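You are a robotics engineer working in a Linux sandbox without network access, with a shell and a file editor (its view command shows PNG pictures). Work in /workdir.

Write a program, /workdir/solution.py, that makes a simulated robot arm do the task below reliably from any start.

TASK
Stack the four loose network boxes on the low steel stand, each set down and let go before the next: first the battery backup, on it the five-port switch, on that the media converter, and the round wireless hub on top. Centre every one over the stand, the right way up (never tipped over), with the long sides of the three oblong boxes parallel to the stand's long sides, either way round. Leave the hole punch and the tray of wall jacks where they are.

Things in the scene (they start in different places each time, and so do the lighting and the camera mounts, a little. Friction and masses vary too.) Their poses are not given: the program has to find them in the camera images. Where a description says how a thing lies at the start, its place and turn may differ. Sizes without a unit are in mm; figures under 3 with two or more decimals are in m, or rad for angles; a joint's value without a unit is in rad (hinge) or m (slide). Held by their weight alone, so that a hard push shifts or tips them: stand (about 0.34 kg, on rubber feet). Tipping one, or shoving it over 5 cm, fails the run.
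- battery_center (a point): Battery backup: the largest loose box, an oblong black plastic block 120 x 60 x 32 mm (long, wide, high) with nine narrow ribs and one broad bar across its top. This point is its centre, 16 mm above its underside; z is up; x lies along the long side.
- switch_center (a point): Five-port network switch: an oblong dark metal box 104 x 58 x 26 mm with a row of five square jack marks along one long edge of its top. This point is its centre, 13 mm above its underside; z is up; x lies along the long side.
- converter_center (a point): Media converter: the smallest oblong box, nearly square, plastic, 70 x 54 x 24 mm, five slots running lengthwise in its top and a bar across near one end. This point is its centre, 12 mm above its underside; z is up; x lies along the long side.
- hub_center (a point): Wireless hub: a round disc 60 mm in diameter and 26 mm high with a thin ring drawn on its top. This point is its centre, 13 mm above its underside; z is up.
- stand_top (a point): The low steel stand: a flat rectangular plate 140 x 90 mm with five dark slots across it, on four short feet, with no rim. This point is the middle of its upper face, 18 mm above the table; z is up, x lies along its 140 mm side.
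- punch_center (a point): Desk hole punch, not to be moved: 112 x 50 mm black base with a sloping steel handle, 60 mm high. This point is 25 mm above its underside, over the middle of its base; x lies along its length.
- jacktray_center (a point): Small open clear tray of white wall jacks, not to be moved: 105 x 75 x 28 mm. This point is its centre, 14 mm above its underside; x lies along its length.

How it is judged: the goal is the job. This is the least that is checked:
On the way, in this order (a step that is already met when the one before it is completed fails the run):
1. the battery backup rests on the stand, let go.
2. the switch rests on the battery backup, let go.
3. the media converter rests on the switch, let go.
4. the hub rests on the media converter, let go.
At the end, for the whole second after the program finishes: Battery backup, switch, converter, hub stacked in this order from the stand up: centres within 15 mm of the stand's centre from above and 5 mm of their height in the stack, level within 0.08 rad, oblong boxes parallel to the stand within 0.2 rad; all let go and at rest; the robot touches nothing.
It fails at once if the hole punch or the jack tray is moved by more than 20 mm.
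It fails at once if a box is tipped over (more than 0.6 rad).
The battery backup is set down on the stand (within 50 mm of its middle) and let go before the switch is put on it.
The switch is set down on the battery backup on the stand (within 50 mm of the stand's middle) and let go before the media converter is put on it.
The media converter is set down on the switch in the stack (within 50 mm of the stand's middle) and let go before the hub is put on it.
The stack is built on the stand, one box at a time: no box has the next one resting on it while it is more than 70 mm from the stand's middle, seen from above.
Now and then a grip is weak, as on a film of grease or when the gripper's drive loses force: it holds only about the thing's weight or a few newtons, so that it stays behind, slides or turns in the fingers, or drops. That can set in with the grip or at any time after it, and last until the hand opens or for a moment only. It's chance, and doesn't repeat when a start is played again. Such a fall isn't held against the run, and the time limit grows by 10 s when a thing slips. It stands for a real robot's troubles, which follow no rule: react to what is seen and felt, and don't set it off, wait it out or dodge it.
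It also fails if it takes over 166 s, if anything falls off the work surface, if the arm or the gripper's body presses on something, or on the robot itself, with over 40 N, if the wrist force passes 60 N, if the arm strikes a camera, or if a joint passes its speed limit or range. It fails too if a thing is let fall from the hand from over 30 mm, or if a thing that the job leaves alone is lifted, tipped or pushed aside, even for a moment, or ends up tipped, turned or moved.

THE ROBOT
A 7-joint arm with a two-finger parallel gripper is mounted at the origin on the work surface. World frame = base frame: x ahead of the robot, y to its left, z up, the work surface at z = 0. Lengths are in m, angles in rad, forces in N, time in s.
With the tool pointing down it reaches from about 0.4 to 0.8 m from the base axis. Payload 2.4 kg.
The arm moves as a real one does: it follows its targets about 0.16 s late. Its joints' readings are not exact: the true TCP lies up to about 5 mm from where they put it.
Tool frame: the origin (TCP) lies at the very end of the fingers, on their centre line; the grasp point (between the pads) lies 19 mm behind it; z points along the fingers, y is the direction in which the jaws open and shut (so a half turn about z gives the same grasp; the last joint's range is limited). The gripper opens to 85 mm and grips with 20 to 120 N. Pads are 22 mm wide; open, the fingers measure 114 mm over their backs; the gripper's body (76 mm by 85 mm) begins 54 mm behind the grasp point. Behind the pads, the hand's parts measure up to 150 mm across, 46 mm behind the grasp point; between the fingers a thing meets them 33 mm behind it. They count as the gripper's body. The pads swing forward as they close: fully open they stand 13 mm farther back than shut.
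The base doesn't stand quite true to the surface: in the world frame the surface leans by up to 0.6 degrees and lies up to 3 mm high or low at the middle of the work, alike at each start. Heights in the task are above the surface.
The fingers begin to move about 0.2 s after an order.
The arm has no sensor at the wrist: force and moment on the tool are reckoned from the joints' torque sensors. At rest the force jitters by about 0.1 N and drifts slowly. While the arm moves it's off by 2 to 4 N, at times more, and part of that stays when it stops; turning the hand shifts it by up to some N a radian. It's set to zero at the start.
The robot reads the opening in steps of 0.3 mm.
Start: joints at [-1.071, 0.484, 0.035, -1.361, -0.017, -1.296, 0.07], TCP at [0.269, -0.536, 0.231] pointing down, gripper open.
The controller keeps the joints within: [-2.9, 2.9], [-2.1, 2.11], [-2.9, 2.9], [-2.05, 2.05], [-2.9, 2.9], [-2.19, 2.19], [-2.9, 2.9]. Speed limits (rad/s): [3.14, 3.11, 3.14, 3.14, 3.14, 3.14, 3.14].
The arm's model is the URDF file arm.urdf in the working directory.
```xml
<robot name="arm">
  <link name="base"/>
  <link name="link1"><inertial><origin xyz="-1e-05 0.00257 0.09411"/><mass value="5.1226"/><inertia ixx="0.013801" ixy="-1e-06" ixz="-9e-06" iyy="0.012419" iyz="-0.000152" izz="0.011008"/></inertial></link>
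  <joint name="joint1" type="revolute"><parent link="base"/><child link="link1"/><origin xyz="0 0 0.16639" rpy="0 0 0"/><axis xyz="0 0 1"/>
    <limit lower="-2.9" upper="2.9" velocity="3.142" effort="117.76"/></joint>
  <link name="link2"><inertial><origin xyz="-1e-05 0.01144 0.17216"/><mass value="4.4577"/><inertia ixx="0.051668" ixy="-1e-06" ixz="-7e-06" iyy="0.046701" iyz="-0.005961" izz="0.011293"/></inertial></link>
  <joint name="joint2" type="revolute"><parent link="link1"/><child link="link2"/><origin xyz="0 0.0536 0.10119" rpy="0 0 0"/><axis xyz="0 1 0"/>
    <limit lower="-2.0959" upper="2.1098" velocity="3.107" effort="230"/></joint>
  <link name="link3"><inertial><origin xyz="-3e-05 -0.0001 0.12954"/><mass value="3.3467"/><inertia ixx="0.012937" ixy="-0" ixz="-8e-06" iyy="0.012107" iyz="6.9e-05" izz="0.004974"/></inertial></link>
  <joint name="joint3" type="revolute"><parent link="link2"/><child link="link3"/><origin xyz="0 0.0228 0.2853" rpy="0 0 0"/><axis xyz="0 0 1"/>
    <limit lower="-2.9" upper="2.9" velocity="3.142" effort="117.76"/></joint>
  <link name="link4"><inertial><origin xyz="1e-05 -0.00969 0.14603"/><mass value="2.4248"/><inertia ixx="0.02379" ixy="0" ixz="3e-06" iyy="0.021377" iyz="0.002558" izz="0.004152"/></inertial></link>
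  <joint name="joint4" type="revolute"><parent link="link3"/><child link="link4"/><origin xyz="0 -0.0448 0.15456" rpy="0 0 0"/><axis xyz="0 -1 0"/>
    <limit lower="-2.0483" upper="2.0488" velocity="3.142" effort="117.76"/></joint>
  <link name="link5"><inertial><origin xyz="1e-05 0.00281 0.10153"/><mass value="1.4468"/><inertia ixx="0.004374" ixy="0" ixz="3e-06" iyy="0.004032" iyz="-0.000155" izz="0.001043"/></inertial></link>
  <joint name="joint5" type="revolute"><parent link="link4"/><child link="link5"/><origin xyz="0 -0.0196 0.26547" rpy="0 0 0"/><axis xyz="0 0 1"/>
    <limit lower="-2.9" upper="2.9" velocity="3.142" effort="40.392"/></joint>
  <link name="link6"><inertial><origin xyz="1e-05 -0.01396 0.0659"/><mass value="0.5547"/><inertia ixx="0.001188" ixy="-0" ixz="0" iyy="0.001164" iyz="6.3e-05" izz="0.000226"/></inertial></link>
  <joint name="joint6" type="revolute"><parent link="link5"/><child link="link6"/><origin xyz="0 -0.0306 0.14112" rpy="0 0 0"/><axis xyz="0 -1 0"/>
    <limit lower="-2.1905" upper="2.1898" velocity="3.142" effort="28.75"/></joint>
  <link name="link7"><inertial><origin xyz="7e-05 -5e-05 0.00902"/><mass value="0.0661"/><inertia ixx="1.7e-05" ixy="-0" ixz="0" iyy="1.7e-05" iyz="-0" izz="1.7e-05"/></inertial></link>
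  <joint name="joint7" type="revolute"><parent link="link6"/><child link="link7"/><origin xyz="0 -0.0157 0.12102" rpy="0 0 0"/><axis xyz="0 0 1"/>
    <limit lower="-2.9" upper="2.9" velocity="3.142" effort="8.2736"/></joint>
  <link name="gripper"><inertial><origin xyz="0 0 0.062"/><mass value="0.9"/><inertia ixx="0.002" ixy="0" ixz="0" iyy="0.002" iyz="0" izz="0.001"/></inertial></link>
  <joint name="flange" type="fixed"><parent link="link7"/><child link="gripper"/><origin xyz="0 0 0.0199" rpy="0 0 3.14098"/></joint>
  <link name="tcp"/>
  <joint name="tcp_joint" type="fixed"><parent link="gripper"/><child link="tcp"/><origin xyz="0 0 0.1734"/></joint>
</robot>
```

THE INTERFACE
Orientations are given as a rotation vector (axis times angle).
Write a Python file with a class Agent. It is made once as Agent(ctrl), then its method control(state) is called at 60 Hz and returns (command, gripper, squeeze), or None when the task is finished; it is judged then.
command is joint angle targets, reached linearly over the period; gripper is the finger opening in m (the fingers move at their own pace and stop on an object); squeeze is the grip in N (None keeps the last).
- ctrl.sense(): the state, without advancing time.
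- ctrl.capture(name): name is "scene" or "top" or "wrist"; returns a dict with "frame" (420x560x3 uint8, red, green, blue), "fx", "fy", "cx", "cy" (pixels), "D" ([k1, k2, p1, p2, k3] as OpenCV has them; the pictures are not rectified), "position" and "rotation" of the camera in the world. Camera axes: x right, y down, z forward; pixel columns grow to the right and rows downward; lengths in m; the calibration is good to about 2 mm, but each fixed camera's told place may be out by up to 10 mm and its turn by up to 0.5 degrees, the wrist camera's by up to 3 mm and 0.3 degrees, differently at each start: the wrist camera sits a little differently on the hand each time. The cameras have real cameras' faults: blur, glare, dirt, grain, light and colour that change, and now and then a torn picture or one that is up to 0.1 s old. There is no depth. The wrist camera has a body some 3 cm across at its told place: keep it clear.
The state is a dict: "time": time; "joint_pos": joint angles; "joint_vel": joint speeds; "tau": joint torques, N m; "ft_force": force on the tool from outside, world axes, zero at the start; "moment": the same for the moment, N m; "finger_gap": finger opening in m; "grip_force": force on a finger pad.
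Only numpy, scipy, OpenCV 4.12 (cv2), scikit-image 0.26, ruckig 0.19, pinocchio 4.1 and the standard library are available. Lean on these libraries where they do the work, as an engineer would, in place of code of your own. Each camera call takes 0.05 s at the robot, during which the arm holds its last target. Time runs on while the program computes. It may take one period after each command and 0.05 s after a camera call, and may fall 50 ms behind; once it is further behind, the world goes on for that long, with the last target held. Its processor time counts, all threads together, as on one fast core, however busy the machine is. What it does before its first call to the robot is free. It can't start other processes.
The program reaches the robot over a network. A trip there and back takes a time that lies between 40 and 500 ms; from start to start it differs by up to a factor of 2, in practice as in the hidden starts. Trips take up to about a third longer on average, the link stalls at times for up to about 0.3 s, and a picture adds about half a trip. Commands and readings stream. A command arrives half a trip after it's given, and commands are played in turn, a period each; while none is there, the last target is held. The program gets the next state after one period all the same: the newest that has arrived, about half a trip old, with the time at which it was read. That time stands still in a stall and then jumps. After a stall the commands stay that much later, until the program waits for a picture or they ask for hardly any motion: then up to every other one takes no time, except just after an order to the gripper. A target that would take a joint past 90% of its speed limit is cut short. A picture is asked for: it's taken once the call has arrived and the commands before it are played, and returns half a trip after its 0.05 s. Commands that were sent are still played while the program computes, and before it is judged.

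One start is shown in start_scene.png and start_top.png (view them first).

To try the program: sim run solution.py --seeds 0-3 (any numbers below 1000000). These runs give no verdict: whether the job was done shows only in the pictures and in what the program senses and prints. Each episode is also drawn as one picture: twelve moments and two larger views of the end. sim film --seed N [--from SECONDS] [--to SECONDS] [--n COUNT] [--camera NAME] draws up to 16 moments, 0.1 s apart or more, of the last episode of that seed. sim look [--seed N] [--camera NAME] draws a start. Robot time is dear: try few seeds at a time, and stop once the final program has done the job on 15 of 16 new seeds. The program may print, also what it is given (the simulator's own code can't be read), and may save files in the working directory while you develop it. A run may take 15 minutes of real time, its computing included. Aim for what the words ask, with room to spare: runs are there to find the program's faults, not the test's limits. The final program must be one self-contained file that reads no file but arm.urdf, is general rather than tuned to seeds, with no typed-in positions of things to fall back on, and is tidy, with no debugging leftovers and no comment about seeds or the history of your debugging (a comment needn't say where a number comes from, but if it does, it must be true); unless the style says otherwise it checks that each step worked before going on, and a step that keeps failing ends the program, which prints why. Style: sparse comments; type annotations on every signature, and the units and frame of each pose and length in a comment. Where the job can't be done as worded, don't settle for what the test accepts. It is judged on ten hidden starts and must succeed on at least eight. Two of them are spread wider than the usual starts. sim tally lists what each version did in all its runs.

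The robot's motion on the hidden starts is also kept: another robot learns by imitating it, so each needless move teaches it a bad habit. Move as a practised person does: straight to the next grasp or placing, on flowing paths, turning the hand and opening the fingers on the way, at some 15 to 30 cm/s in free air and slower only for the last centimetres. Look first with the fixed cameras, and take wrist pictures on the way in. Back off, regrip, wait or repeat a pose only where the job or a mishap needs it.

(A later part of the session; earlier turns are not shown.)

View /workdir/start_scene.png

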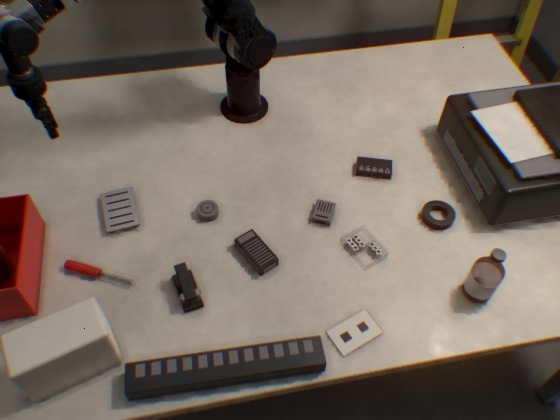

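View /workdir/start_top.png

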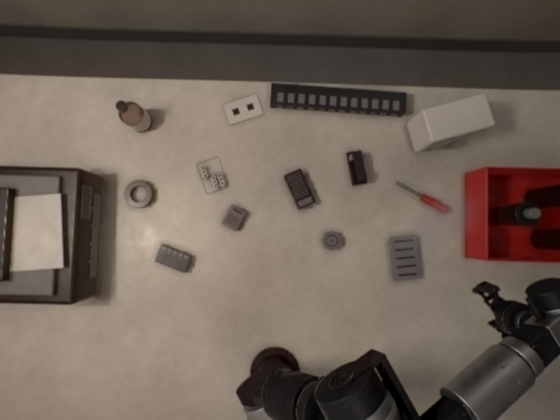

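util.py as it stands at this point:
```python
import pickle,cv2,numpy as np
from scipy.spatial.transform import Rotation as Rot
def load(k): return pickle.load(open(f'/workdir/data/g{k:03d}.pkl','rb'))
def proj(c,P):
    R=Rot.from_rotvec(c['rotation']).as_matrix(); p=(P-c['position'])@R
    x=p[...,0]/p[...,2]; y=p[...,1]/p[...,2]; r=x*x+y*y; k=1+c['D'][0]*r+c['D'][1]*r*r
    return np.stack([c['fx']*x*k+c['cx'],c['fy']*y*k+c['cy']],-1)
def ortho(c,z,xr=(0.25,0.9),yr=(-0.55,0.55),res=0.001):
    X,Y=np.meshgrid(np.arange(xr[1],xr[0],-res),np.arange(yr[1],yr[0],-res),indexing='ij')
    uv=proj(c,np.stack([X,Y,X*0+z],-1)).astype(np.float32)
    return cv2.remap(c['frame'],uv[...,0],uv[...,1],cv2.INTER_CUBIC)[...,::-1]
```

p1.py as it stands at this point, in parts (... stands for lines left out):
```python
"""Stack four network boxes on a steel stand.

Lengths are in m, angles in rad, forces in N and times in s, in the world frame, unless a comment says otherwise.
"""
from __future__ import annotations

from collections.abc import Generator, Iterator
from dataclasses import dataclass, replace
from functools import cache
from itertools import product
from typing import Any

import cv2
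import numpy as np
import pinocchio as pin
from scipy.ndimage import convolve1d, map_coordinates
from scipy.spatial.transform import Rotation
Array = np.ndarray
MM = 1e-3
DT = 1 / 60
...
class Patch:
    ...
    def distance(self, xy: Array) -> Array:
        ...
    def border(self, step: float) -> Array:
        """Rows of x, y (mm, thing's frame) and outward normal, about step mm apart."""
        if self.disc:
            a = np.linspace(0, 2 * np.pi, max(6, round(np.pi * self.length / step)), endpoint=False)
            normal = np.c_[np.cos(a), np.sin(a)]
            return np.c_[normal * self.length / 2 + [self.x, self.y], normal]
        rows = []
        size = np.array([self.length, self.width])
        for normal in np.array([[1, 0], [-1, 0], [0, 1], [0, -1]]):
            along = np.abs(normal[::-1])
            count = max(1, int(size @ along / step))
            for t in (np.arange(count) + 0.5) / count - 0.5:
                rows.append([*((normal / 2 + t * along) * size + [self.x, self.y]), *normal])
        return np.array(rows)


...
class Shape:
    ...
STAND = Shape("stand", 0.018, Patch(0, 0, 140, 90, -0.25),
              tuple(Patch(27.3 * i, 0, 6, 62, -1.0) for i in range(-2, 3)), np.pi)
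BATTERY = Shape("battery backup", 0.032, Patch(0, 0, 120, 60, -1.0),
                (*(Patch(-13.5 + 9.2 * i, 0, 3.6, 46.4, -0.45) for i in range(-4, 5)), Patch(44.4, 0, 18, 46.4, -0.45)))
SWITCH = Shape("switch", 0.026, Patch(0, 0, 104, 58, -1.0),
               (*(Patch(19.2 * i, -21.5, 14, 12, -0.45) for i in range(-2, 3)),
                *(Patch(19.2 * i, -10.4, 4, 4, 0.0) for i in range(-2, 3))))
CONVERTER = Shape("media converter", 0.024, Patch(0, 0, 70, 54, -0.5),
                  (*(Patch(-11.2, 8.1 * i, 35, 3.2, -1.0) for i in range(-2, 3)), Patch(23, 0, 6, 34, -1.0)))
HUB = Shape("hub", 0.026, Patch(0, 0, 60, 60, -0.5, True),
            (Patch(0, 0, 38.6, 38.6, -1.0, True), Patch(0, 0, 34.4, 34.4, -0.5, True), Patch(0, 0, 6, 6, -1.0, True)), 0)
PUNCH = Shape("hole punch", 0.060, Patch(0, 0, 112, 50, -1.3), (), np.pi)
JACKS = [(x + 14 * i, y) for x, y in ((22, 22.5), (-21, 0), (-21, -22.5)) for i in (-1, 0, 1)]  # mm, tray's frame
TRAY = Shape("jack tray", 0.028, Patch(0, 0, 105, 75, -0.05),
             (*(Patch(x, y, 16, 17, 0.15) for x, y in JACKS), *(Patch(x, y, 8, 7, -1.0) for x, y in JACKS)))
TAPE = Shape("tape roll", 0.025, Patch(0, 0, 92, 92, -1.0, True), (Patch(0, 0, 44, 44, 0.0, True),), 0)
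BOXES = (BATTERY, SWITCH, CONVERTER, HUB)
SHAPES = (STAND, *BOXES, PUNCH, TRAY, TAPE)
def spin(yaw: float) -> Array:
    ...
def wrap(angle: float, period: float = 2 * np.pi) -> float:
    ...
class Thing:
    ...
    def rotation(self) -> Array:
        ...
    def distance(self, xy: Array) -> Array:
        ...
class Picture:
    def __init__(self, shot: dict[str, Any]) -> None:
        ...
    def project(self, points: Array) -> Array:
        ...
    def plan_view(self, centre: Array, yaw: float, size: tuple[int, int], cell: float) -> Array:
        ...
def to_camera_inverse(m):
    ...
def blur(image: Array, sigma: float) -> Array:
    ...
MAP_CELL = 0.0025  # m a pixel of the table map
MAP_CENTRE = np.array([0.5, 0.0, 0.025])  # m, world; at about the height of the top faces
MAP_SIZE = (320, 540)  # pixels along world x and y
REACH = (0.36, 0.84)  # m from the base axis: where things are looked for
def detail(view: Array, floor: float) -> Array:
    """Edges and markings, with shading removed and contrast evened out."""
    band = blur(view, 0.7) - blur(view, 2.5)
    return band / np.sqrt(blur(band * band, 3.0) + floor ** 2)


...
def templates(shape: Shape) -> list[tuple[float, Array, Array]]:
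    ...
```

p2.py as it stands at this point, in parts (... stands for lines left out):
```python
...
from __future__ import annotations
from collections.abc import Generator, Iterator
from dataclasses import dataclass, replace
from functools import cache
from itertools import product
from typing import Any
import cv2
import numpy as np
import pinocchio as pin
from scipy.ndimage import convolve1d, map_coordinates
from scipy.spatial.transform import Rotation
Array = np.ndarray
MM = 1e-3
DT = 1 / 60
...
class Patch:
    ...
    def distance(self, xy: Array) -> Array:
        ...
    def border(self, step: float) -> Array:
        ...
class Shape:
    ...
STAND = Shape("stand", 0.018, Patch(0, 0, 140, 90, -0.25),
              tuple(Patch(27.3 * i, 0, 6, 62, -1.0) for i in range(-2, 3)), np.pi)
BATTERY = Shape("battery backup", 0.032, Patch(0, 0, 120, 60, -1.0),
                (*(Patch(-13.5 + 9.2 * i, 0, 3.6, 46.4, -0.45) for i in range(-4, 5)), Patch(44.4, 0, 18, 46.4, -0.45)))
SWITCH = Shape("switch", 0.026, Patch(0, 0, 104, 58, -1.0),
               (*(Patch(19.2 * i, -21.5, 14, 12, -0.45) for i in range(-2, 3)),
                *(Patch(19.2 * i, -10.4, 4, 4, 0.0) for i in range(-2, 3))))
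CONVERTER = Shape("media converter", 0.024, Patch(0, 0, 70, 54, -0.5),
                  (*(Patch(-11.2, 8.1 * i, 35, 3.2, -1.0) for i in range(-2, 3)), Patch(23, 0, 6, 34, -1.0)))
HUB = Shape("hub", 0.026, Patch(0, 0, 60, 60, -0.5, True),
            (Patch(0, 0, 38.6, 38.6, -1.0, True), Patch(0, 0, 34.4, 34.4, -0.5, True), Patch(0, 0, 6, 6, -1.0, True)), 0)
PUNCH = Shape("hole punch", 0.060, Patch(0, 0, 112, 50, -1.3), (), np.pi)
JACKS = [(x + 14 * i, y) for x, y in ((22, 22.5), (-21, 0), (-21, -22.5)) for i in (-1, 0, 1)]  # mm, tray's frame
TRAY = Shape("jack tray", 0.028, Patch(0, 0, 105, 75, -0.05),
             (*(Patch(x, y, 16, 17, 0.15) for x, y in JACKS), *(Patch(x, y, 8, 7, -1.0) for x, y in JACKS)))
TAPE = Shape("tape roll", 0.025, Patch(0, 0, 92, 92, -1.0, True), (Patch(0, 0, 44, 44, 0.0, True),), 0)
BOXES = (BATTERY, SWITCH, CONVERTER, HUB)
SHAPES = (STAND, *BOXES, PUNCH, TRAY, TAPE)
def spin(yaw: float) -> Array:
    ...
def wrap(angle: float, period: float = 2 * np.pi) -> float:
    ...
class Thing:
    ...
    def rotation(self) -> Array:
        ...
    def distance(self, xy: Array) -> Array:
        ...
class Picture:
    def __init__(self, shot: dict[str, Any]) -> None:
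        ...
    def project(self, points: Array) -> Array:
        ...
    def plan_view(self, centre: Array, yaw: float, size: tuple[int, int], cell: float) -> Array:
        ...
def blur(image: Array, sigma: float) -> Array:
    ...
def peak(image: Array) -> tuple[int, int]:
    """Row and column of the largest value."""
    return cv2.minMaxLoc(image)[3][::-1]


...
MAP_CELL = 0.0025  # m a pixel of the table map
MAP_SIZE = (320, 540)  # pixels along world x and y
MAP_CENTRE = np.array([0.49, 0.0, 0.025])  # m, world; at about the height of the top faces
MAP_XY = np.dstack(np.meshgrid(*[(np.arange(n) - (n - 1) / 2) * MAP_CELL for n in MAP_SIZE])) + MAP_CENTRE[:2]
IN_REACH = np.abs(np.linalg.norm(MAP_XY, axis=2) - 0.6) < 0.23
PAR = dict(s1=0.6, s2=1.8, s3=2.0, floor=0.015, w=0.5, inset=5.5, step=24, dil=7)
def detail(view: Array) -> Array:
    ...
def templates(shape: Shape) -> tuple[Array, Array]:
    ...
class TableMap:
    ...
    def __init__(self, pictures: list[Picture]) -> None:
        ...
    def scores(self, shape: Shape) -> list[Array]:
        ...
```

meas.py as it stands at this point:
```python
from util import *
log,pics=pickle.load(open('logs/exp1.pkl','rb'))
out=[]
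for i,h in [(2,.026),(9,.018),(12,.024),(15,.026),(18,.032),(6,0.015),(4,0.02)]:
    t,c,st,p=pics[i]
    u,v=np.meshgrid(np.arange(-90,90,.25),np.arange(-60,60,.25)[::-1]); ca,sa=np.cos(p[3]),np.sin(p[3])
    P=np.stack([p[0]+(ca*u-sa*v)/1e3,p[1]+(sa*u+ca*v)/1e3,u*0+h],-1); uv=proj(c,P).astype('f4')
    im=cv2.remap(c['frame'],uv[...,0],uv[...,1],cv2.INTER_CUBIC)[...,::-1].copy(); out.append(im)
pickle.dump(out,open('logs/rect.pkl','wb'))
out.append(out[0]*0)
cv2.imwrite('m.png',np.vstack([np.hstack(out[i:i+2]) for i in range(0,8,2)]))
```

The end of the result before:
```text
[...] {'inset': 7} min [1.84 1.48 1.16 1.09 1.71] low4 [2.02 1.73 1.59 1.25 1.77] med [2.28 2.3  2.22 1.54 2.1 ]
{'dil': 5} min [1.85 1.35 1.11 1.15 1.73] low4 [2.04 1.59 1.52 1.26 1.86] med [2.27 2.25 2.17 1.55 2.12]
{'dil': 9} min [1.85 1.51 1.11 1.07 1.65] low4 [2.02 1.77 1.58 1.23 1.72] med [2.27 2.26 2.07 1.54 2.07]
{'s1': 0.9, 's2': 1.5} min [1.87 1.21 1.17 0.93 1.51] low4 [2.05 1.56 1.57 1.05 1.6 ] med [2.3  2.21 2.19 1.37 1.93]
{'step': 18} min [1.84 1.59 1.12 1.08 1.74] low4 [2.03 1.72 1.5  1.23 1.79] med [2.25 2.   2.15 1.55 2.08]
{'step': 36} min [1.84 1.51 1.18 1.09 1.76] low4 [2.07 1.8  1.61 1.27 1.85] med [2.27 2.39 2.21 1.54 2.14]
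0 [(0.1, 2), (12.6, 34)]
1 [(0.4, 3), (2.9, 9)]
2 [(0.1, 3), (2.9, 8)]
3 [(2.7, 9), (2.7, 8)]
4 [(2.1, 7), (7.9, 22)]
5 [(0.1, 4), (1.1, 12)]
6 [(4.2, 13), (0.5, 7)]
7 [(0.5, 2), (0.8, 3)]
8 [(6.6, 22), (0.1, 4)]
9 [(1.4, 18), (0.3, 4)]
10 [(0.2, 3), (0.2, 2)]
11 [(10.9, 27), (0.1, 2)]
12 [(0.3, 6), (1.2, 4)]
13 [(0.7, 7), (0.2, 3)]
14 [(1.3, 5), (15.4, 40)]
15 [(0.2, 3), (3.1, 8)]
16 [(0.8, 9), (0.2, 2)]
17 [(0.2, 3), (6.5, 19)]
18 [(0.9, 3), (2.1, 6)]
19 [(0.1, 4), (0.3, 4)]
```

```bash
cd /workdir; cat > solution.py <<'E'
"""Stack four network boxes on a steel stand.

The fixed cameras find everything roughly; the wrist camera measures each box on the way in, in the hand and once
it is let go. Lengths are in m, angles in rad, forces in N and times in s, in the world frame, unless noted.
A hand pose is [x, y, z, yaw, pitch]: the TCP (m, world), then turns (rad) about world z and the hand's own y.
The hand frame is the tool frame turned over: origin at the TCP, x to the camera's side, y along the jaws, z up.
"""
from __future__ import annotations

from collections import deque
from collections.abc import Callable, Generator
from dataclasses import dataclass
from functools import cache
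from itertools import product
from typing import Any

import cv2
import numpy as np
import pinocchio as pin
from numpy.lib.stride_tricks import sliding_window_view
from scipy.ndimage import map_coordinates
from scipy.optimize import least_squares

Array = np.ndarray
Steps = Generator[None, None, Any]  # yields once per control period
MM = 1e-3
DT = 1 / 60

cv2.setNumThreads(1)


class Mishap(Exception):
    """A step went wrong and may be tried again."""


class GiveUp(Exception):
    """The job cannot go on."""


def spin(yaw: float) -> Array:
    return np.array([[np.cos(yaw), -np.sin(yaw)], [np.sin(yaw), np.cos(yaw)]])


def wrap(angle: float, period: float = 2 * np.pi) -> float:
    return (angle + period / 2) % period - period / 2


def frame(position: Array | tuple[float, ...] = (0, 0, 0), yaw: float = 0, pitch: float = 0, roll: float = 0) -> pin.SE3:
    """A frame from its origin (m) and turns (rad), in whatever frame these are given."""
    return pin.SE3(pin.rpy.rpyToMatrix(float(roll), float(pitch), float(yaw)), np.array(position, float))


def heading(pose: pin.SE3) -> float:
    return float(np.arctan2(pose.rotation[1, 0], pose.rotation[0, 0]))


def hand_frame(pose: Array) -> pin.SE3:
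    return frame(pose[:3], pose[3], pose[4])


def hand_pose(hand: pin.SE3, near_yaw: float) -> Array:
    """The hand pose closest to a world frame, its yaw unwrapped to lie near near_yaw."""
    return np.r_[hand.translation, near_yaw + wrap(heading(hand) - near_yaw), -np.arcsin(hand.rotation[2, 0])]


# ---------------------------------------------------------------- things

@dataclass(frozen=True)
class Patch:
    """A rectangle or disc on a top face, in mm in the thing's frame. Tone is log brightness against the table."""
    x: float
    y: float
    length: float
    width: float
    tone: float
    disc: bool = False

    def distance(self, xy: Array) -> Array:
        """Signed distance (mm) from points (mm, thing's frame) to the border."""
        d = np.abs(xy - [self.x, self.y])
        if self.disc:
            return np.linalg.norm(d, axis=-1) - self.length / 2
        d = d - [self.length / 2, self.width / 2]
        return np.linalg.norm(np.maximum(d, 0), axis=-1) + np.minimum(d.max(-1), 0)

    def border(self, step: float) -> Array:
        """Rows of x, y (mm, thing's frame) and outward normal, about step mm apart."""
        if self.disc:
            turn = np.linspace(0, 2 * np.pi, round(2 * np.pi * self.length / step), endpoint=False)
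            normals = np.c_[np.cos(turn), np.sin(turn)]
            return np.c_[normals * self.length / 2 + [self.x, self.y], normals]
        rows = []
        size = np.array([self.length, self.width])
        for normal in np.array([[1, 0], [-1, 0], [0, 1], [0, -1]]):
            along = np.abs(normal[::-1])
            count = max(1, int(size @ along / step))
            for t in (np.arange(count) + 0.5) / count - 0.5:
                rows.append([*((normal / 2 + t * along) * size + [self.x, self.y]), *normal])
        return np.array(rows)


@dataclass(frozen=True, eq=False)
class Shape:
    name: str
    height: float  # m, of the top above the underside
    body: Patch
    marks: tuple[Patch, ...] = ()  # painted in this order
    period: float = 2 * np.pi  # rad, the turn after which it looks the same; 0 if any turn does
    sunk: float = 0.0  # m, how far below the top the marks lie


STAND = Shape("stand", 0.018, Patch(0, 0, 140, 90, -0.25),
              tuple(Patch(27.3 * i, 0, 6, 62, -1.0) for i in range(-2, 3)), np.pi)
BATTERY = Shape("battery backup", 0.032, Patch(0, 0, 120, 60, -1.0),
                (*(Patch(-13.5 + 9.2 * i, 0, 3.6, 46.4, -0.45) for i in range(-4, 5)),
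                 Patch(44.4, 0, 18, 46.4, -0.45)))
SWITCH = Shape("switch", 0.026, Patch(0, 0, 104, 58, -1.0),
               (*(Patch(19.2 * i, -21.5, 14, 12, -0.45) for i in range(-2, 3)),
                *(Patch(19.2 * i, -10.4, 4, 4, 0.0) for i in range(-2, 3))))
CONVERTER = Shape("media converter", 0.024, Patch(0, 0, 70, 54, -0.5),
                  (*(Patch(-11.2, 8.1 * i, 35, 3.2, -1.0) for i in range(-2, 3)), Patch(23, 0, 6, 34, -1.0)))
HUB = Shape("hub", 0.026, Patch(0, 0, 60, 60, -0.5, True),
            (Patch(0, 0, 38.6, 38.6, -1.0, True), Patch(0, 0, 34.4, 34.4, -0.5, True),
             Patch(0, 0, 6, 6, -1.0, True)), 0.0)
PUNCH = Shape("hole punch", 0.060, Patch(0, 0, 112, 50, -1.3), (), np.pi, 0.035)
JACKS = [(x + 14 * i, y) for x, y in ((22, 22.5), (-21, 0), (-21, -22.5)) for i in (-1, 0, 1)]  # mm, tray's frame
TRAY = Shape("jack tray", 0.028, Patch(0, 0, 105, 75, -0.05),
             (*(Patch(x, y, 16, 17, 0.15) for x, y in JACKS), *(Patch(x, y, 8, 7, -1.0) for x, y in JACKS)),
             sunk=0.012)
BOXES = (BATTERY, SWITCH, CONVERTER, HUB)


@dataclass
class Thing:
    shape: Shape
    pose: pin.SE3  # m, world: origin in the middle of the top face, x along the long side, z up
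    score: float = 0.0  # how well it matched the picture
    measured: bool = False  # by the wrist camera

    @property
    def top(self) -> Array:
        return self.pose.translation

    @property
    def tilt(self) -> float:
        return float(np.arccos(min(1.0, self.pose.rotation[2, 2])))

    def distance(self, xy: Array) -> Array:
        """Signed distance (m) from world points (m) to the outline, seen from above."""
        return self.shape.body.distance((xy - self.top[:2]) @ spin(heading(self.pose)) / MM) * MM


# ---------------------------------------------------------------- pictures

class Picture:
    def __init__(self, shot: dict[str, Any]) -> None:
        self.pose = pin.SE3(pin.exp3(np.array(shot["rotation"], float)), np.array(shot["position"], float))  # m, world
        self.matrix = np.array([[shot["fx"], 0, shot["cx"]], [0, shot["fy"], shot["cy"]], [0, 0, 1]])
        self.distortion = np.array(shot["D"], float)
        self.grey = cv2.cvtColor(shot["frame"].astype(np.float32), cv2.COLOR_RGB2GRAY) + 12
        self.log = np.log(self.grey)

    def project(self, pose: pin.SE3, xy: Array) -> Array:
        """Pixels of points (m) in the xy plane of a world frame."""
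        seen = self.pose.actInv(pose)
        points = np.c_[xy, np.zeros(len(xy))] @ seen.rotation.T + seen.translation
        return cv2.projectPoints(points, np.zeros(3), np.zeros(3), self.matrix, self.distortion)[0][:, 0]

    def plan_view(self, pose: pin.SE3, size: tuple[int, int], cell: float) -> Array:
        """Log brightness in the xy plane of a world frame, centred on its origin; cell m a pixel, x along the rows."""
        seen = self.pose.actInv(pose)
        axes = seen.rotation[:, :2] * cell
        to_camera = np.c_[axes, seen.translation - axes @ (np.array(size) - 1) / 2]
        maps = cv2.initUndistortRectifyMap(self.matrix, self.distortion, np.linalg.inv(to_camera), np.eye(3),
                                           size, cv2.CV_32FC1)
        return cv2.remap(self.log, *maps, cv2.INTER_CUBIC, borderMode=cv2.BORDER_REPLICATE)


def blur(image: Array, sigma: float) -> Array:
    return cv2.GaussianBlur(image, (0, 0), sigma)


def peak(image: Array) -> tuple[int, int]:
    """Row and column of the largest value."""
    return cv2.minMaxLoc(image)[3][::-1]


# ---------------------------------------------------------------- rough search over the whole table

MAP_CELL = 0.0025  # m a pixel of the table map
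MAP_SIZE = (320, 540)  # pixels along world x and y
MAP_CENTRE = (0.49, 0.0)  # m, world
MAP_XY = np.dstack(np.meshgrid(*[(np.arange(n) - (n - 1) / 2) * MAP_CELL for n in MAP_SIZE])) + MAP_CENTRE  # m, world
IN_REACH = np.abs(np.linalg.norm(MAP_XY, axis=2) - 0.6) < 0.23


def detail(view: Array) -> Array:
    """Edges and markings, with shading removed and contrast evened out."""
    band = blur(view, 0.6) - blur(view, 1.3)
    return band / np.sqrt(blur(band * band, 2.0) + 0.01 ** 2)


def darkness(view: Array) -> Array:
    """How much darker (log brightness) than their surroundings things of a box's size are."""
    smooth = blur(view, 1.0)
    return cv2.morphologyEx(smooth, cv2.MORPH_BLACKHAT, np.ones((41, 41), np.uint8))


@cache
def templates(shape: Shape) -> tuple[Array, Array]:
    """Yaws (rad) and for each a pattern on the map's grid: of detail, or of darkness for a shape without marks."""
    cell, fine = MAP_CELL / MM, 3
    size = 2 * int((np.hypot(shape.body.length, shape.body.width) / 2 + 12) / cell) + 1
    axis = (np.arange(size * fine) - (size * fine - 1) / 2) * cell / fine
    grid = np.dstack(np.meshgrid(axis, axis))
    yaws = np.arange(max(1, round(shape.period / np.pi * 24))) * np.pi / 24
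    patterns = np.zeros((len(yaws), size, size), np.float32)
    for yaw, pattern in zip(yaws, patterns):
        xy = grid @ spin(yaw)
        edge = shape.body.distance(xy[1::fine, 1::fine])
        if not shape.marks:
            inside, around = edge < 0, np.abs(edge - 8) < 4
            pattern[:] = inside / inside.sum() - around / around.sum()
            continue
        image = np.zeros(xy.shape[:2], np.float32)
        for patch in (shape.body, *shape.marks):
            image[patch.distance(xy) < 0] = patch.tone
        image = detail(blur(cv2.resize(image, (size, size), interpolation=cv2.INTER_AREA), 0.6))
        # Shadows and side faces spoil the outline, so it counts for less than the marks.
        for part, weight in ((edge < -5.5, 1.0), (np.abs(edge) < 5.5, 0.3 * (shape in BOXES))):
            values = image[part] - image[part].mean()
            pattern[part] = weight * values / np.sqrt((values @ values) * len(values))
    return yaws, patterns


class Matches:
    """How well a shape matches at every cell of the table map, in each of some pictures."""

    def __init__(self, shape: Shape, pictures: list[Picture], floor: float = 0.0) -> None:
        """floor: height (m, world) on which the shape is taken to stand."""
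        self.shape, self.height = shape, floor + shape.height
        plane = frame((*MAP_CENTRE, self.height - shape.sunk))
        views = [picture.plan_view(plane, MAP_SIZE, MAP_CELL) for picture in pictures]
        self.features = [detail(view) if shape.marks else darkness(view) for view in views]
        self.scores = [np.zeros_like(view) for view in views]
        spectra = [cv2.dft(feature) for feature in self.features]
        yaws, patterns = templates(shape)
        size = patterns.shape[1]
        for pattern in patterns[yaws < np.pi - 1e-6]:
            padded = np.zeros_like(views[0])
            padded[:size, :size] = pattern
            kernel = cv2.dft(np.roll(padded, (-(size // 2),) * 2, (0, 1)))
            # Convolving is correlating with the pattern turned half round.
            for correlate in (True, False) if shape.period > np.pi else (True,):
                for spectrum, score in zip(spectra, self.scores):
                    match = cv2.idft(cv2.mulSpectrums(spectrum, kernel, 0, conjB=correlate),
                                     flags=cv2.DFT_REAL_OUTPUT | cv2.DFT_SCALE)
                    np.maximum(score, match, out=score)
        if shape in BOXES:
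            for view, score in zip(views, self.scores):
                score *= np.clip(0.5 + blur(darkness(view), 4.0) / 0.4, 0.5, 1.0)

    def disagreement(self) -> Array:
        """Rows and columns by which the second picture's map must be rolled to agree with the first."""
        first, second = self.scores
        cell = peak((first + cv2.dilate(second, np.ones((41, 41), np.uint8))) * IN_REACH)
        return np.subtract(cell, peak(second * near(MAP_XY[cell], 0.05)))

    def best(self, allowed: Array, roll: Array | tuple[int, int] = (0, 0)) -> Thing:
        """The best match in the allowed cells, placed as the first picture sees it."""
        first, *others = self.scores
        others = [np.roll(score, roll, (0, 1)) for score in others]
        total = (first + sum(cv2.dilate(score, np.ones((7, 7), np.uint8)) for score in others)) / len(self.scores)
        cell = peak((total + 0.1 * sum(others)) * allowed)
        yaws, patterns = templates(self.shape)
        size = patterns.shape[1]
        by_yaw = np.zeros(len(yaws))
        for index, feature in enumerate(self.features):
            row, column = np.subtract(cell, roll) if index else cell
            window = cv2.getRectSubPix(feature, (size + 6, size + 6), (float(column), float(row)))
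            by_yaw += [cv2.matchTemplate(window, pattern, cv2.TM_CCORR).max() for pattern in patterns]
        return Thing(self.shape, frame((*MAP_XY[cell], self.height), yaws[by_yaw.argmax()]), float(total[cell]))


def near(xy: Array, radius: float) -> Array:
    """The map cells within radius (m) of a world point (m)."""
    return np.hypot(MAP_XY[..., 0] - xy[0], MAP_XY[..., 1] - xy[1]) < radius


def survey(top: Picture, scene: Picture) -> tuple[dict[Shape, Thing], Array]:
    """Every known thing, and points (m, world xy) of other clutter."""
    things: dict[Shape, Thing] = {}
    apart = np.full(IN_REACH.shape, 1.0)  # m from the nearest thing found so far
    for shape in (STAND, BATTERY, HUB, SWITCH, CONVERTER, PUNCH, TRAY):
        matches = Matches(shape, [top, scene] if shape.marks else [top])
        if shape is STAND:
            roll = matches.disagreement()
        things[shape] = matches.best(IN_REACH & (apart > 0.4 * shape.body.width * MM), roll)
        apart = np.minimum(apart, things[shape].distance(MAP_XY))
    dark = darkness(top.plan_view(frame((*MAP_CENTRE, 0.02)), MAP_SIZE, MAP_CELL))
    clutter = MAP_XY[(dark > 0.5) & (apart > 0.015) & (apart < 0.07)]
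    halfway = -roll[::-1] * MAP_CELL / 2  # the two cameras' errors are alike in size
    for thing in things.values():
        thing.pose = frame((*halfway, 0)) * thing.pose
    return things, clutter + halfway


# ---------------------------------------------------------------- fine measurement with the wrist camera

SEEN = 0.5  # least share of a thing's edges that must be found
PALM_ROW = 385  # the gripper's body fills the wrist picture below this row


@cache
def edges(shape: Shape) -> tuple[Array, Array, Array]:
    """Edge points (m, thing's frame), their normals, and the sign of each step in brightness (0 on the outline)."""
    rows, signs = [], []
    for index, patch in enumerate((shape.body, *shape.marks)):
        rows.append(patch.border(5.0 if index else 4.0))
        signs += [0 if index == 0 else 1 if patch.tone < shape.body.tone else -1] * len(rows[-1])
    points = np.vstack(rows)
    return points[:, :2] * MM, points[:, 2:], np.array(signs)


def align(picture: Picture, shape: Shape, pose: pin.SE3, reach: float) -> tuple[float, pin.SE3]:
    """Slide a pose (world) by up to reach (m) in its own plane to where its edges match best; gives score and pose."""
    points, normals, signs = edges(shape)
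    radius = round(reach / MM)
    half = np.ceil(np.abs(points).max(0) / MM).astype(int) + radius + 2
    view = blur(picture.plan_view(pose, tuple(2 * half + 1), MM), 0.8)
    slopes = [cv2.Sobel(view, cv2.CV_32F, *order, scale=1 / 8) for order in ((1, 0), (0, 1))]
    size = np.sqrt(slopes[0] ** 2 + slopes[1] ** 2 + 0.02 ** 2)
    column, row = (np.round(points / MM).astype(int) + half - radius).T
    along = sum(sliding_window_view(slope / size, (2 * radius + 1,) * 2)[row, column] * normal[:, None, None]
                for slope, normal in zip(slopes, normals.T.astype(np.float32)))
    marks = np.tensordot(signs.astype(np.float32), along, 1) / np.count_nonzero(signs)
    # Glare can turn the marks' contrast round.
    score = np.maximum(marks, -0.6 * marks) + (along[signs == 0] ** 2).mean(0)
    cell = peak(score)
    return float(score[cell]), pose * frame(((cell[1] - radius) * MM, (cell[0] - radius) * MM, 0))


def fit(picture: Picture, shape: Shape, start: pin.SE3, loose: bool) -> Thing:
    """Fit the edges to the picture from a close start (world). A loose fit may also change the tilt."""
    points, normals, signs = edges(shape)
    outline = signs == 0
    grey = blur(picture.grey, 0.7)
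    tilt = 0.3 if loose else 0.001
    # Shift (m) and turn (rad) in the thing's frame, then how much larger (m) blur makes outline and marks look.
    spread = np.array([0.02, 0.02, 0.02, tilt, tilt, 0.3 if shape.period else 0.001, 0.0004, 0.0002])

    def posed(x: Array) -> pin.SE3:
        return start * pin.SE3(pin.exp3(x[3:6]), x[:3].copy())

    def pixels(x: Array, grow: float = 0.0) -> Array:
        return picture.project(posed(x), points + normals * (outline * x[6] + signs * x[7] + grow)[:, None])

    x = np.zeros(8)
    for span in (6, 3, 2):
        at = pixels(x)
        tangents = picture.project(posed(x), points + normals @ spin(np.pi / 2) * MM) - picture.project(posed(x), points)
        across = tangents @ spin(np.pi / 2)
        across *= (np.sign(np.sum(across * (pixels(x, MM) - at), 1)) / np.linalg.norm(across, axis=1))[:, None]
        offsets = np.arange(-span - 1, span + 1.1, 0.5)
        line = at[:, None] + offsets[:, None] * across[:, None]
        profile = map_coordinates(grey, [line[..., 1], line[..., 0]], order=1, mode="nearest")
        slope = (profile[:, 2:] - profile[:, :-2]) / profile.mean(1, keepdims=True)
        offsets = offsets[1:-1]
        contrast = np.sign(signs @ slope[:, np.abs(offsets) <= 1].mean(1))
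        slope = np.where(outline[:, None], np.abs(slope), contrast * signs[:, None] * slope)
        before, middle, after = slope[:, :-2], slope[:, 1:-1], slope[:, 2:]
        crest = (middle >= before) & (middle > after) & (middle > 0.012)
        best = (crest * middle * np.exp(-(offsets[1:-1] / span) ** 2)).argmax(1)
        before, middle, after, found = (a[np.arange(len(best)), best] for a in (before, middle, after, crest))
        shift = offsets[1:-1][best] + 0.25 * (after - before) / np.maximum(2 * middle - before - after, 1e-6)
        in_view = (at.min(1) > 5) & (at[:, 0] < grey.shape[1] - 5) & (at[:, 1] < PALM_ROW)
        found &= in_view
        if found.sum() < 20:
            return Thing(shape, start)
        target = at + across * shift[:, None]
        weight = np.where(outline, 0.6, 1.0) * np.minimum(1.0, middle / 0.04) * found

        def misfit(x: Array) -> Array:
            return np.sum((pixels(x) - target) * across, 1)

        x = least_squares(lambda x: np.r_[weight * misfit(x), 0.3 * x / spread], x, x_scale=spread,
                          loss="cauchy", f_scale=span / 5, max_nfev=6).x
    good = found & (np.abs(misfit(x)) < np.where(outline, 1.5, 0.8))
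    shares = [good[part].sum() / max(in_view[part].sum(), 0.6 * part.sum()) for part in (outline, ~outline)]
    return Thing(shape, posed(x), float(np.mean(shares)), measured=True)


def measure(picture: Picture, shape: Shape, guesses: list[pin.SE3], reach: float, loose: bool = False) -> Thing:
    """The best fit within reach (m) of any of some guessed poses (world)."""
    starts = sorted((align(picture, shape, guess, reach) for guess in guesses), key=lambda start: -start[0])
    best = fit(picture, shape, starts[0][1], loose)
    for _, start in starts[1:4]:
        if best.score < 0.75:
            best = max(best, fit(picture, shape, start, loose), key=lambda thing: thing.score)
    return best


def turned(thing: Thing) -> list[pin.SE3]:
    """The poses (world) that a rough sighting leaves open."""
    if not thing.shape.period:
        return [thing.pose]
    flips = np.arange(0, thing.shape.period, np.pi) if not thing.measured else [0.0]
    return [thing.pose * frame(yaw=flip + turn) for flip in flips for turn in (-0.14, -0.07, 0, 0.07, 0.14)]
E
cat > t5.py <<'E'
from solution import *
from util import load
import time,pickle,sys
from multiprocessing import Pool
def one(k):
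    d=load(k); P=[Picture(d['caps'][i][1]) for i in (0,1)]
    for s in (STAND,*BOXES,PUNCH,TRAY): templates(s)
    t=time.process_time(); T,cl=survey(*P); t=time.process_time()-t
    im=d['caps'][0][1]['frame'][...,::-1].copy(); im=cv2.resize(im,None,fx=2,fy=2)
    for th in T.values():
        for u,v in P[0].project(th.pose*frame((0,0,-th.shape.sunk)),th.shape.body.border(8)[:,:2]*MM)*2+.5: cv2.circle(im,(int(u),int(v)),1,(0,255,0),-1)
        u,v=P[0].project(th.pose,np.zeros((1,2)))[0]*2; cv2.putText(im,th.shape.name[:3],(int(u),int(v)),0,.5,(0,255,255))
    if len(cl):
      for u,v in P[0].project(frame((0,0,.02)),cl)*2: im[int(v),int(u)]=(255,0,255)
    return f'{k} {t:.2f} '+' '.join(f'{s.name[:3]} r{np.hypot(*x.top[:2]):.2f} {x.score:.2f}' for s,x in T.items()),im[220:620,240:900]
with Pool(4) as p: R=p.map(one,range(20))
for r in R: print(r[0])
cv2.imwrite('m.png',cv2.resize(np.vstack([np.hstack([r[1] for r in R[i:i+4]]) for i in range(0,20,4)]),None,fx=.75,fy=.75,interpolation=cv2.INTER_AREA))
E
python t5.py
cat > t6.py <<'E'
from solution import *
import pickle,time
np.set_printoptions(precision=1,suppress=True)
log,pics=pickle.load(open('logs/exp1.pkl','rb'))
S=dict(hub=HUB,stand=STAND,conv=CONVERTER,switch=SWITCH,bat=BATTERY)
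for t,c,st,p in pics:
    s=S.get(t.split('_')[0])
    if not s: continue
    t0=time.process_time(); P=Picture(c); g=Thing(s,frame((p[0],p[1],s.height),p[3])); r=measure(P,s,turned(g),.03); t0=time.process_time()-t0
    l=fit(P,s,r.pose,True)
    print(t,(r.top-[0,0,s.height])*1e3,round(heading(r.pose),3),round(r.score,2),round(t0,3),'loose',(l.top-r.top)*1e3,round(l.tilt,3))
E
python t6.py
```

View /workdir/m.png

```text
0 4.82 sta r0.60 0.57 bat r0.44 0.96 hub r0.45 0.77 swi r0.45 0.57 med r0.60 0.56 hol r0.56 0.73 jac r0.70 0.45
1 2.92 sta r0.47 0.69 bat r0.57 0.89 hub r0.53 0.67 swi r0.62 0.67 med r0.67 0.69 hol r0.65 0.83 jac r0.65 0.44
2 3.99 sta r0.61 0.64 bat r0.54 0.95 hub r0.69 0.74 swi r0.71 0.71 med r0.64 0.81 hol r0.56 0.72 jac r0.44 0.39
3 3.23 sta r0.70 0.69 bat r0.57 0.80 hub r0.70 0.78 swi r0.52 0.72 med r0.54 0.72 hol r0.70 0.96 jac r0.51 0.46
4 4.36 sta r0.61 0.62 bat r0.53 0.92 hub r0.45 0.68 swi r0.60 0.55 med r0.61 0.74 hol r0.65 0.85 jac r0.44 0.41
5 3.34 sta r0.71 0.66 bat r0.60 0.78 hub r0.51 0.77 swi r0.50 0.74 med r0.64 0.74 hol r0.57 0.73 jac r0.68 0.45
6 4.46 sta r0.58 0.69 bat r0.66 0.88 hub r0.62 0.81 swi r0.42 0.46 med r0.53 0.70 hol r0.71 0.97 jac r0.50 0.41
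7 3.14 sta r0.65 0.67 bat r0.65 0.97 hub r0.56 0.82 swi r0.54 0.79 med r0.69 0.79 hol r0.49 0.79 jac r0.44 0.41
8 3.70 sta r0.63 0.66 bat r0.69 0.91 hub r0.48 0.77 swi r0.44 0.69 med r0.49 0.73 hol r0.63 0.86 jac r0.67 0.47
9 3.43 sta r0.65 0.66 bat r0.53 0.53 hub r0.44 0.68 swi r0.54 0.70 med r0.57 0.75 hol r0.66 0.87 jac r0.62 0.39
10 2.70 sta r0.46 0.71 bat r0.63 0.74 hub r0.47 0.81 swi r0.63 0.61 med r0.56 0.64 hol r0.54 0.97 jac r0.69 0.37
11 2.81 sta r0.67 0.68 bat r0.54 0.67 hub r0.68 0.75 swi r0.43 0.76 med r0.42 0.59 hol r0.47 0.50 jac r0.39 0.44
12 2.90 sta r0.44 0.63 bat r0.55 0.86 hub r0.68 0.75 swi r0.62 0.73 med r0.48 0.78 hol r0.71 0.83 jac r0.68 0.42
13 3.21 sta r0.71 0.72 bat r0.62 0.56 hub r0.43 0.78 swi r0.56 0.40 med r0.56 0.70 hol r0.75 0.80 jac r0.55 0.50
14 2.99 sta r0.63 0.71 bat r0.42 0.94 hub r0.63 0.75 swi r0.56 0.74 med r0.52 0.62 hol r0.69 0.75 jac r0.74 0.46
15 3.11 sta r0.61 0.65 bat r0.47 0.91 hub r0.58 0.83 swi r0.62 0.66 med r0.48 0.81 hol r0.58 0.88 jac r0.77 0.40
16 2.64 sta r0.66 0.66 bat r0.69 0.73 hub r0.46 0.79 swi r0.62 0.79 med r0.51 0.60 hol r0.50 0.71 jac r0.73 0.42
17 2.58 sta r0.66 0.65 bat r0.49 0.83 hub r0.58 0.83 swi r0.54 0.65 med r0.69 0.59 hol r0.44 0.91 jac r0.56 0.45
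18 2.54 sta r0.54 0.65 bat r0.45 0.68 hub r0.46 0.81 swi r0.68 0.52 med r0.42 0.76 hol r0.65 1.01 jac r0.65 0.36
19 2.44 sta r0.58 0.68 bat r0.71 0.75 hub r0.55 0.80 swi r0.53 0.64 med r0.45 0.65 hol r0.43 0.78 jac r0.55 0.36
hub [ 390.  -225.7   -5. ] -0.5 0.96 0.363 loose [-0.   0.  -0.1] 0.024
hub [ 389.9 -225.8   -5. ] -0.5 0.95 0.309 loose [ 0.1 -0.   0.5] 0.018
hub_low [ 390.  -226.2   -2.9] -0.5 0.89 0.312 loose [0.2 0.  0.7] 0.022
stand [598.7  26.2  -0.9] -0.061 0.97 0.466 loose [-0.1 -0.  -0.3] 0.004
stand [598.8  26.2  -0.6] -0.063 0.98 0.48 loose [-0.  -0.1 -0.2] 0.009
stand_low [599.   25.9   0.1] -0.062 0.96 0.57 loose [ 0.  -0.   0.1] 0.003
conv [573.3 186.2  -0.9] 1.279 0.89 0.425 loose [-0.  -0.2 -0.8] 0.018
conv [573.3 186.1  -1.2] 1.278 0.89 0.519 loose [-0.  -0.1 -0.4] 0.01
conv_low [573.7 186.   -1. ] 1.279 0.85 0.679 loose [0.  0.  0.1] 0.007
switch [384.  227.4  -3. ] 0.691 0.92 0.709 loose [-0.1 -0.2 -1.5] 0.06
switch [384.1 227.2  -3.5] 0.686 0.95 0.405 loose [-0.2 -0.2 -1.6] 0.055
switch_low [384.6 227.2  -2.3] 0.685 0.89 0.513 loose [-0.1 -0.  -0.5] 0.032
bat [433.7  94.6  -4.1] 1.829 0.96 1.279 loose [ 0.  -0.2 -0.5] 0.008
bat [433.7  94.9  -3.6] 1.83 0.95 0.991 loose [0. 0. 0.] 0.003
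bat_low [433.9  95.1  -2. ] 1.83 0.95 1.118 loose [ 0.1 -0.2 -0.4] 0.005
```

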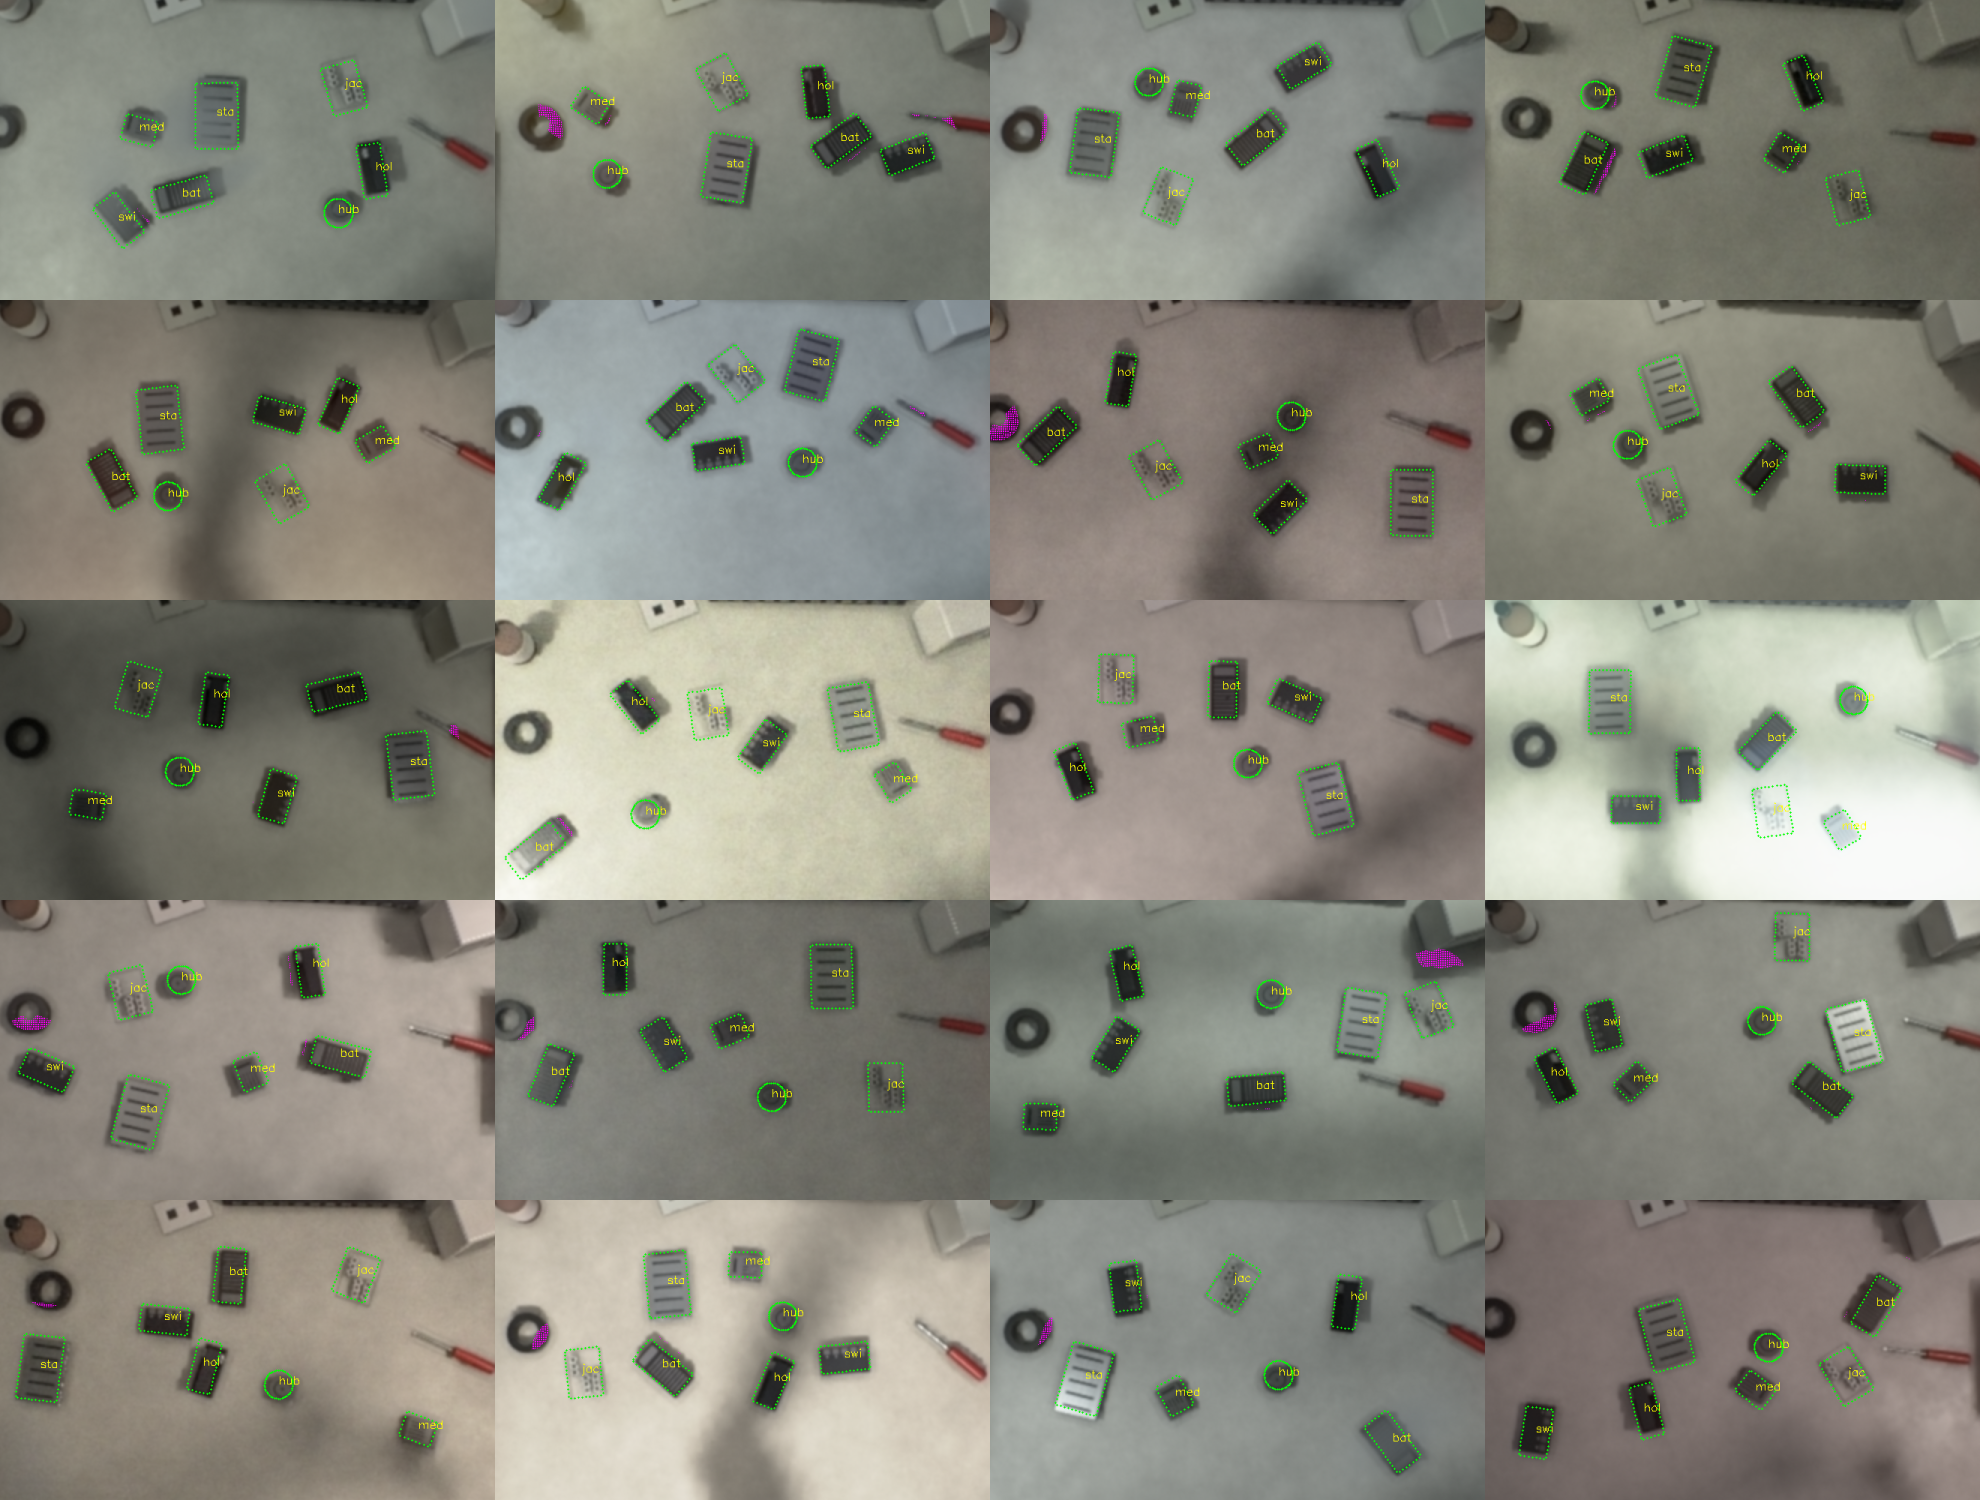

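```bash
cd /workdir; export OMP_NUM_THREADS=1 OPENBLAS_NUM_THREADS=1; python -m cProfile -s tottime t6.py | head -45; cat > t7.py <<'E'
from solution import *
from util import load
import cProfile
d=load(0); P=[Picture(d['caps'][i][1]) for i in (0,1)]
for s in (STAND,*BOXES,PUNCH,TRAY): templates(s)
cProfile.run('survey(*P)',sort='tottime')
E
python t7.py | head -20
```

```text
hub [ 390.  -225.7   -5. ] -0.5 0.96 0.102 loose [-0.   0.  -0.1] 0.024
hub [ 389.9 -225.8   -5. ] -0.5 0.95 0.089 loose [ 0.1 -0.   0.5] 0.018
hub_low [ 390.  -226.2   -2.9] -0.5 0.89 0.1 loose [0.2 0.  0.7] 0.022
stand [598.7  26.2  -0.9] -0.061 0.97 0.164 loose [-0.1 -0.  -0.3] 0.004
stand [598.8  26.2  -0.6] -0.063 0.98 0.142 loose [-0.  -0.1 -0.2] 0.009
stand_low [599.   25.9   0.1] -0.062 0.96 0.168 loose [ 0.  -0.   0.1] 0.003
conv [573.3 186.2  -0.9] 1.279 0.89 0.162 loose [-0.  -0.2 -0.8] 0.018
conv [573.3 186.1  -1.2] 1.278 0.89 0.129 loose [-0.  -0.1 -0.4] 0.01
conv_low [573.7 186.   -1. ] 1.279 0.85 0.123 loose [0.  0.  0.1] 0.007
switch [384.  227.4  -3. ] 0.691 0.92 0.127 loose [-0.1 -0.2 -1.5] 0.06
switch [384.1 227.2  -3.5] 0.686 0.95 0.128 loose [-0.2 -0.2 -1.6] 0.055
switch_low [384.6 227.2  -2.3] 0.685 0.89 0.132 loose [-0.1 -0.  -0.5] 0.032
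bat [433.7  94.6  -4.1] 1.829 0.96 0.344 loose [ 0.  -0.2 -0.5] 0.008
bat [433.7  94.9  -3.6] 1.83 0.95 0.222 loose [0. 0. 0.] 0.003
bat_low [433.9  95.1  -2. ] 1.83 0.95 0.203 loose [ 0.1 -0.2 -0.4] 0.005
         1165485 function calls (1147972 primitive calls) in 4.704 seconds

   Ordered by: internal time

   ncalls  tottime  percall  cumtime  percall filename:lineno(function)
     4780    1.152    0.000    1.152    0.000 {projectPoints}
      324    0.518    0.002    0.547    0.002 solution.py:334(<genexpr>)
     9286    0.215    0.000    0.284    0.000 _index_tricks_impl.py:344(__getitem__)
    93/89    0.188    0.002    0.195    0.002 {built-in method _imp.create_dynamic}
      108    0.137    0.001    0.684    0.006 {built-in method builtins.sum}
     4780    0.122    0.000    1.446    0.000 solution.py:163(project)
     4600    0.104    0.000    1.589    0.000 solution.py:355(pixels)
      108    0.098    0.001    0.980    0.009 solution.py:325(align)
    10544    0.098    0.000    0.098    0.000 {method 'reduce' of 'numpy.ufunc' objects}
     4810    0.091    0.000    0.096    0.000 solution.py:352(posed)
      512    0.075    0.000    0.075    0.000 {built-in method marshal.loads}
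      108    0.053    0.000    0.053    0.000 {remap}
       30    0.046    0.002    2.723    0.091 solution.py:343(fit)
     4420    0.045    0.000    1.663    0.000 solution.py:383(misfit)
      396    0.044    0.000    0.082    0.000 _decomp_svd.py:16(svd)
   120044    0.040    0.000    0.044    0.000 {built-in method builtins.isinstance}
        1    0.037    0.037    0.037    0.037 {built-in method _pickle.load}
      486    0.036    0.000    1.741    0.004 _numdiff.py:663(_dense_difference)
    45099    0.036    0.000    0.037    0.000 {built-in method numpy.array}
     4390    0.035    0.000    1.809    0.000 solution.py:386(<lambda>)
      138    0.033    0.000    0.033    0.000 {GaussianBlur}
       90    0.030    0.000    2.013    0.022 trf.py:415(trf_no_bounds)
      108    0.028    0.000    0.032    0.000 numeric.py:1002(tensordot)
    93/75    0.026    0.000    0.073    0.001 {built-in method _imp.exec_dynamic}
      486    0.026    0.000    1.850    0.004 _numdiff.py:278(approx_derivative)
         6925 function calls in 2.294 seconds

   Ordered by: internal time

   ncalls  tottime  percall  cumtime  percall filename:lineno(function)
      458    1.218    0.003    1.218    0.003 {matchTemplate}
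      458    0.462    0.001    0.462    0.001 {idft}
      458    0.128    0.000    0.128    0.000 {mulSpectrums}
      158    0.109    0.001    0.109    0.001 {dft}
      471    0.076    0.000    0.076    0.000 {method 'reduce' of 'numpy.ufunc' objects}
        7    0.055    0.008    0.896    0.128 solution.py:239(__init__)
       14    0.038    0.003    0.038    0.003 {remap}
        7    0.035    0.005    0.115    0.016 solution.py:78(distance)
       54    0.031    0.001    0.031    0.001 {GaussianBlur}
      151    0.030    0.000    0.033    0.000 numeric.py:1219(roll)
        7    0.024    0.003    0.140    0.020 solution.py:148(distance)
       10    0.014    0.001    0.014    0.001 {morphologyEx}
       14    0.012    0.001    0.012    0.001 {initUndistortRectifyMap}
      158    0.012    0.000    0.012    0.000 numeric.py:98(zeros_like)
        7    0.011    0.002    0.033    0.005 _linalg.py:2623(norm)
```

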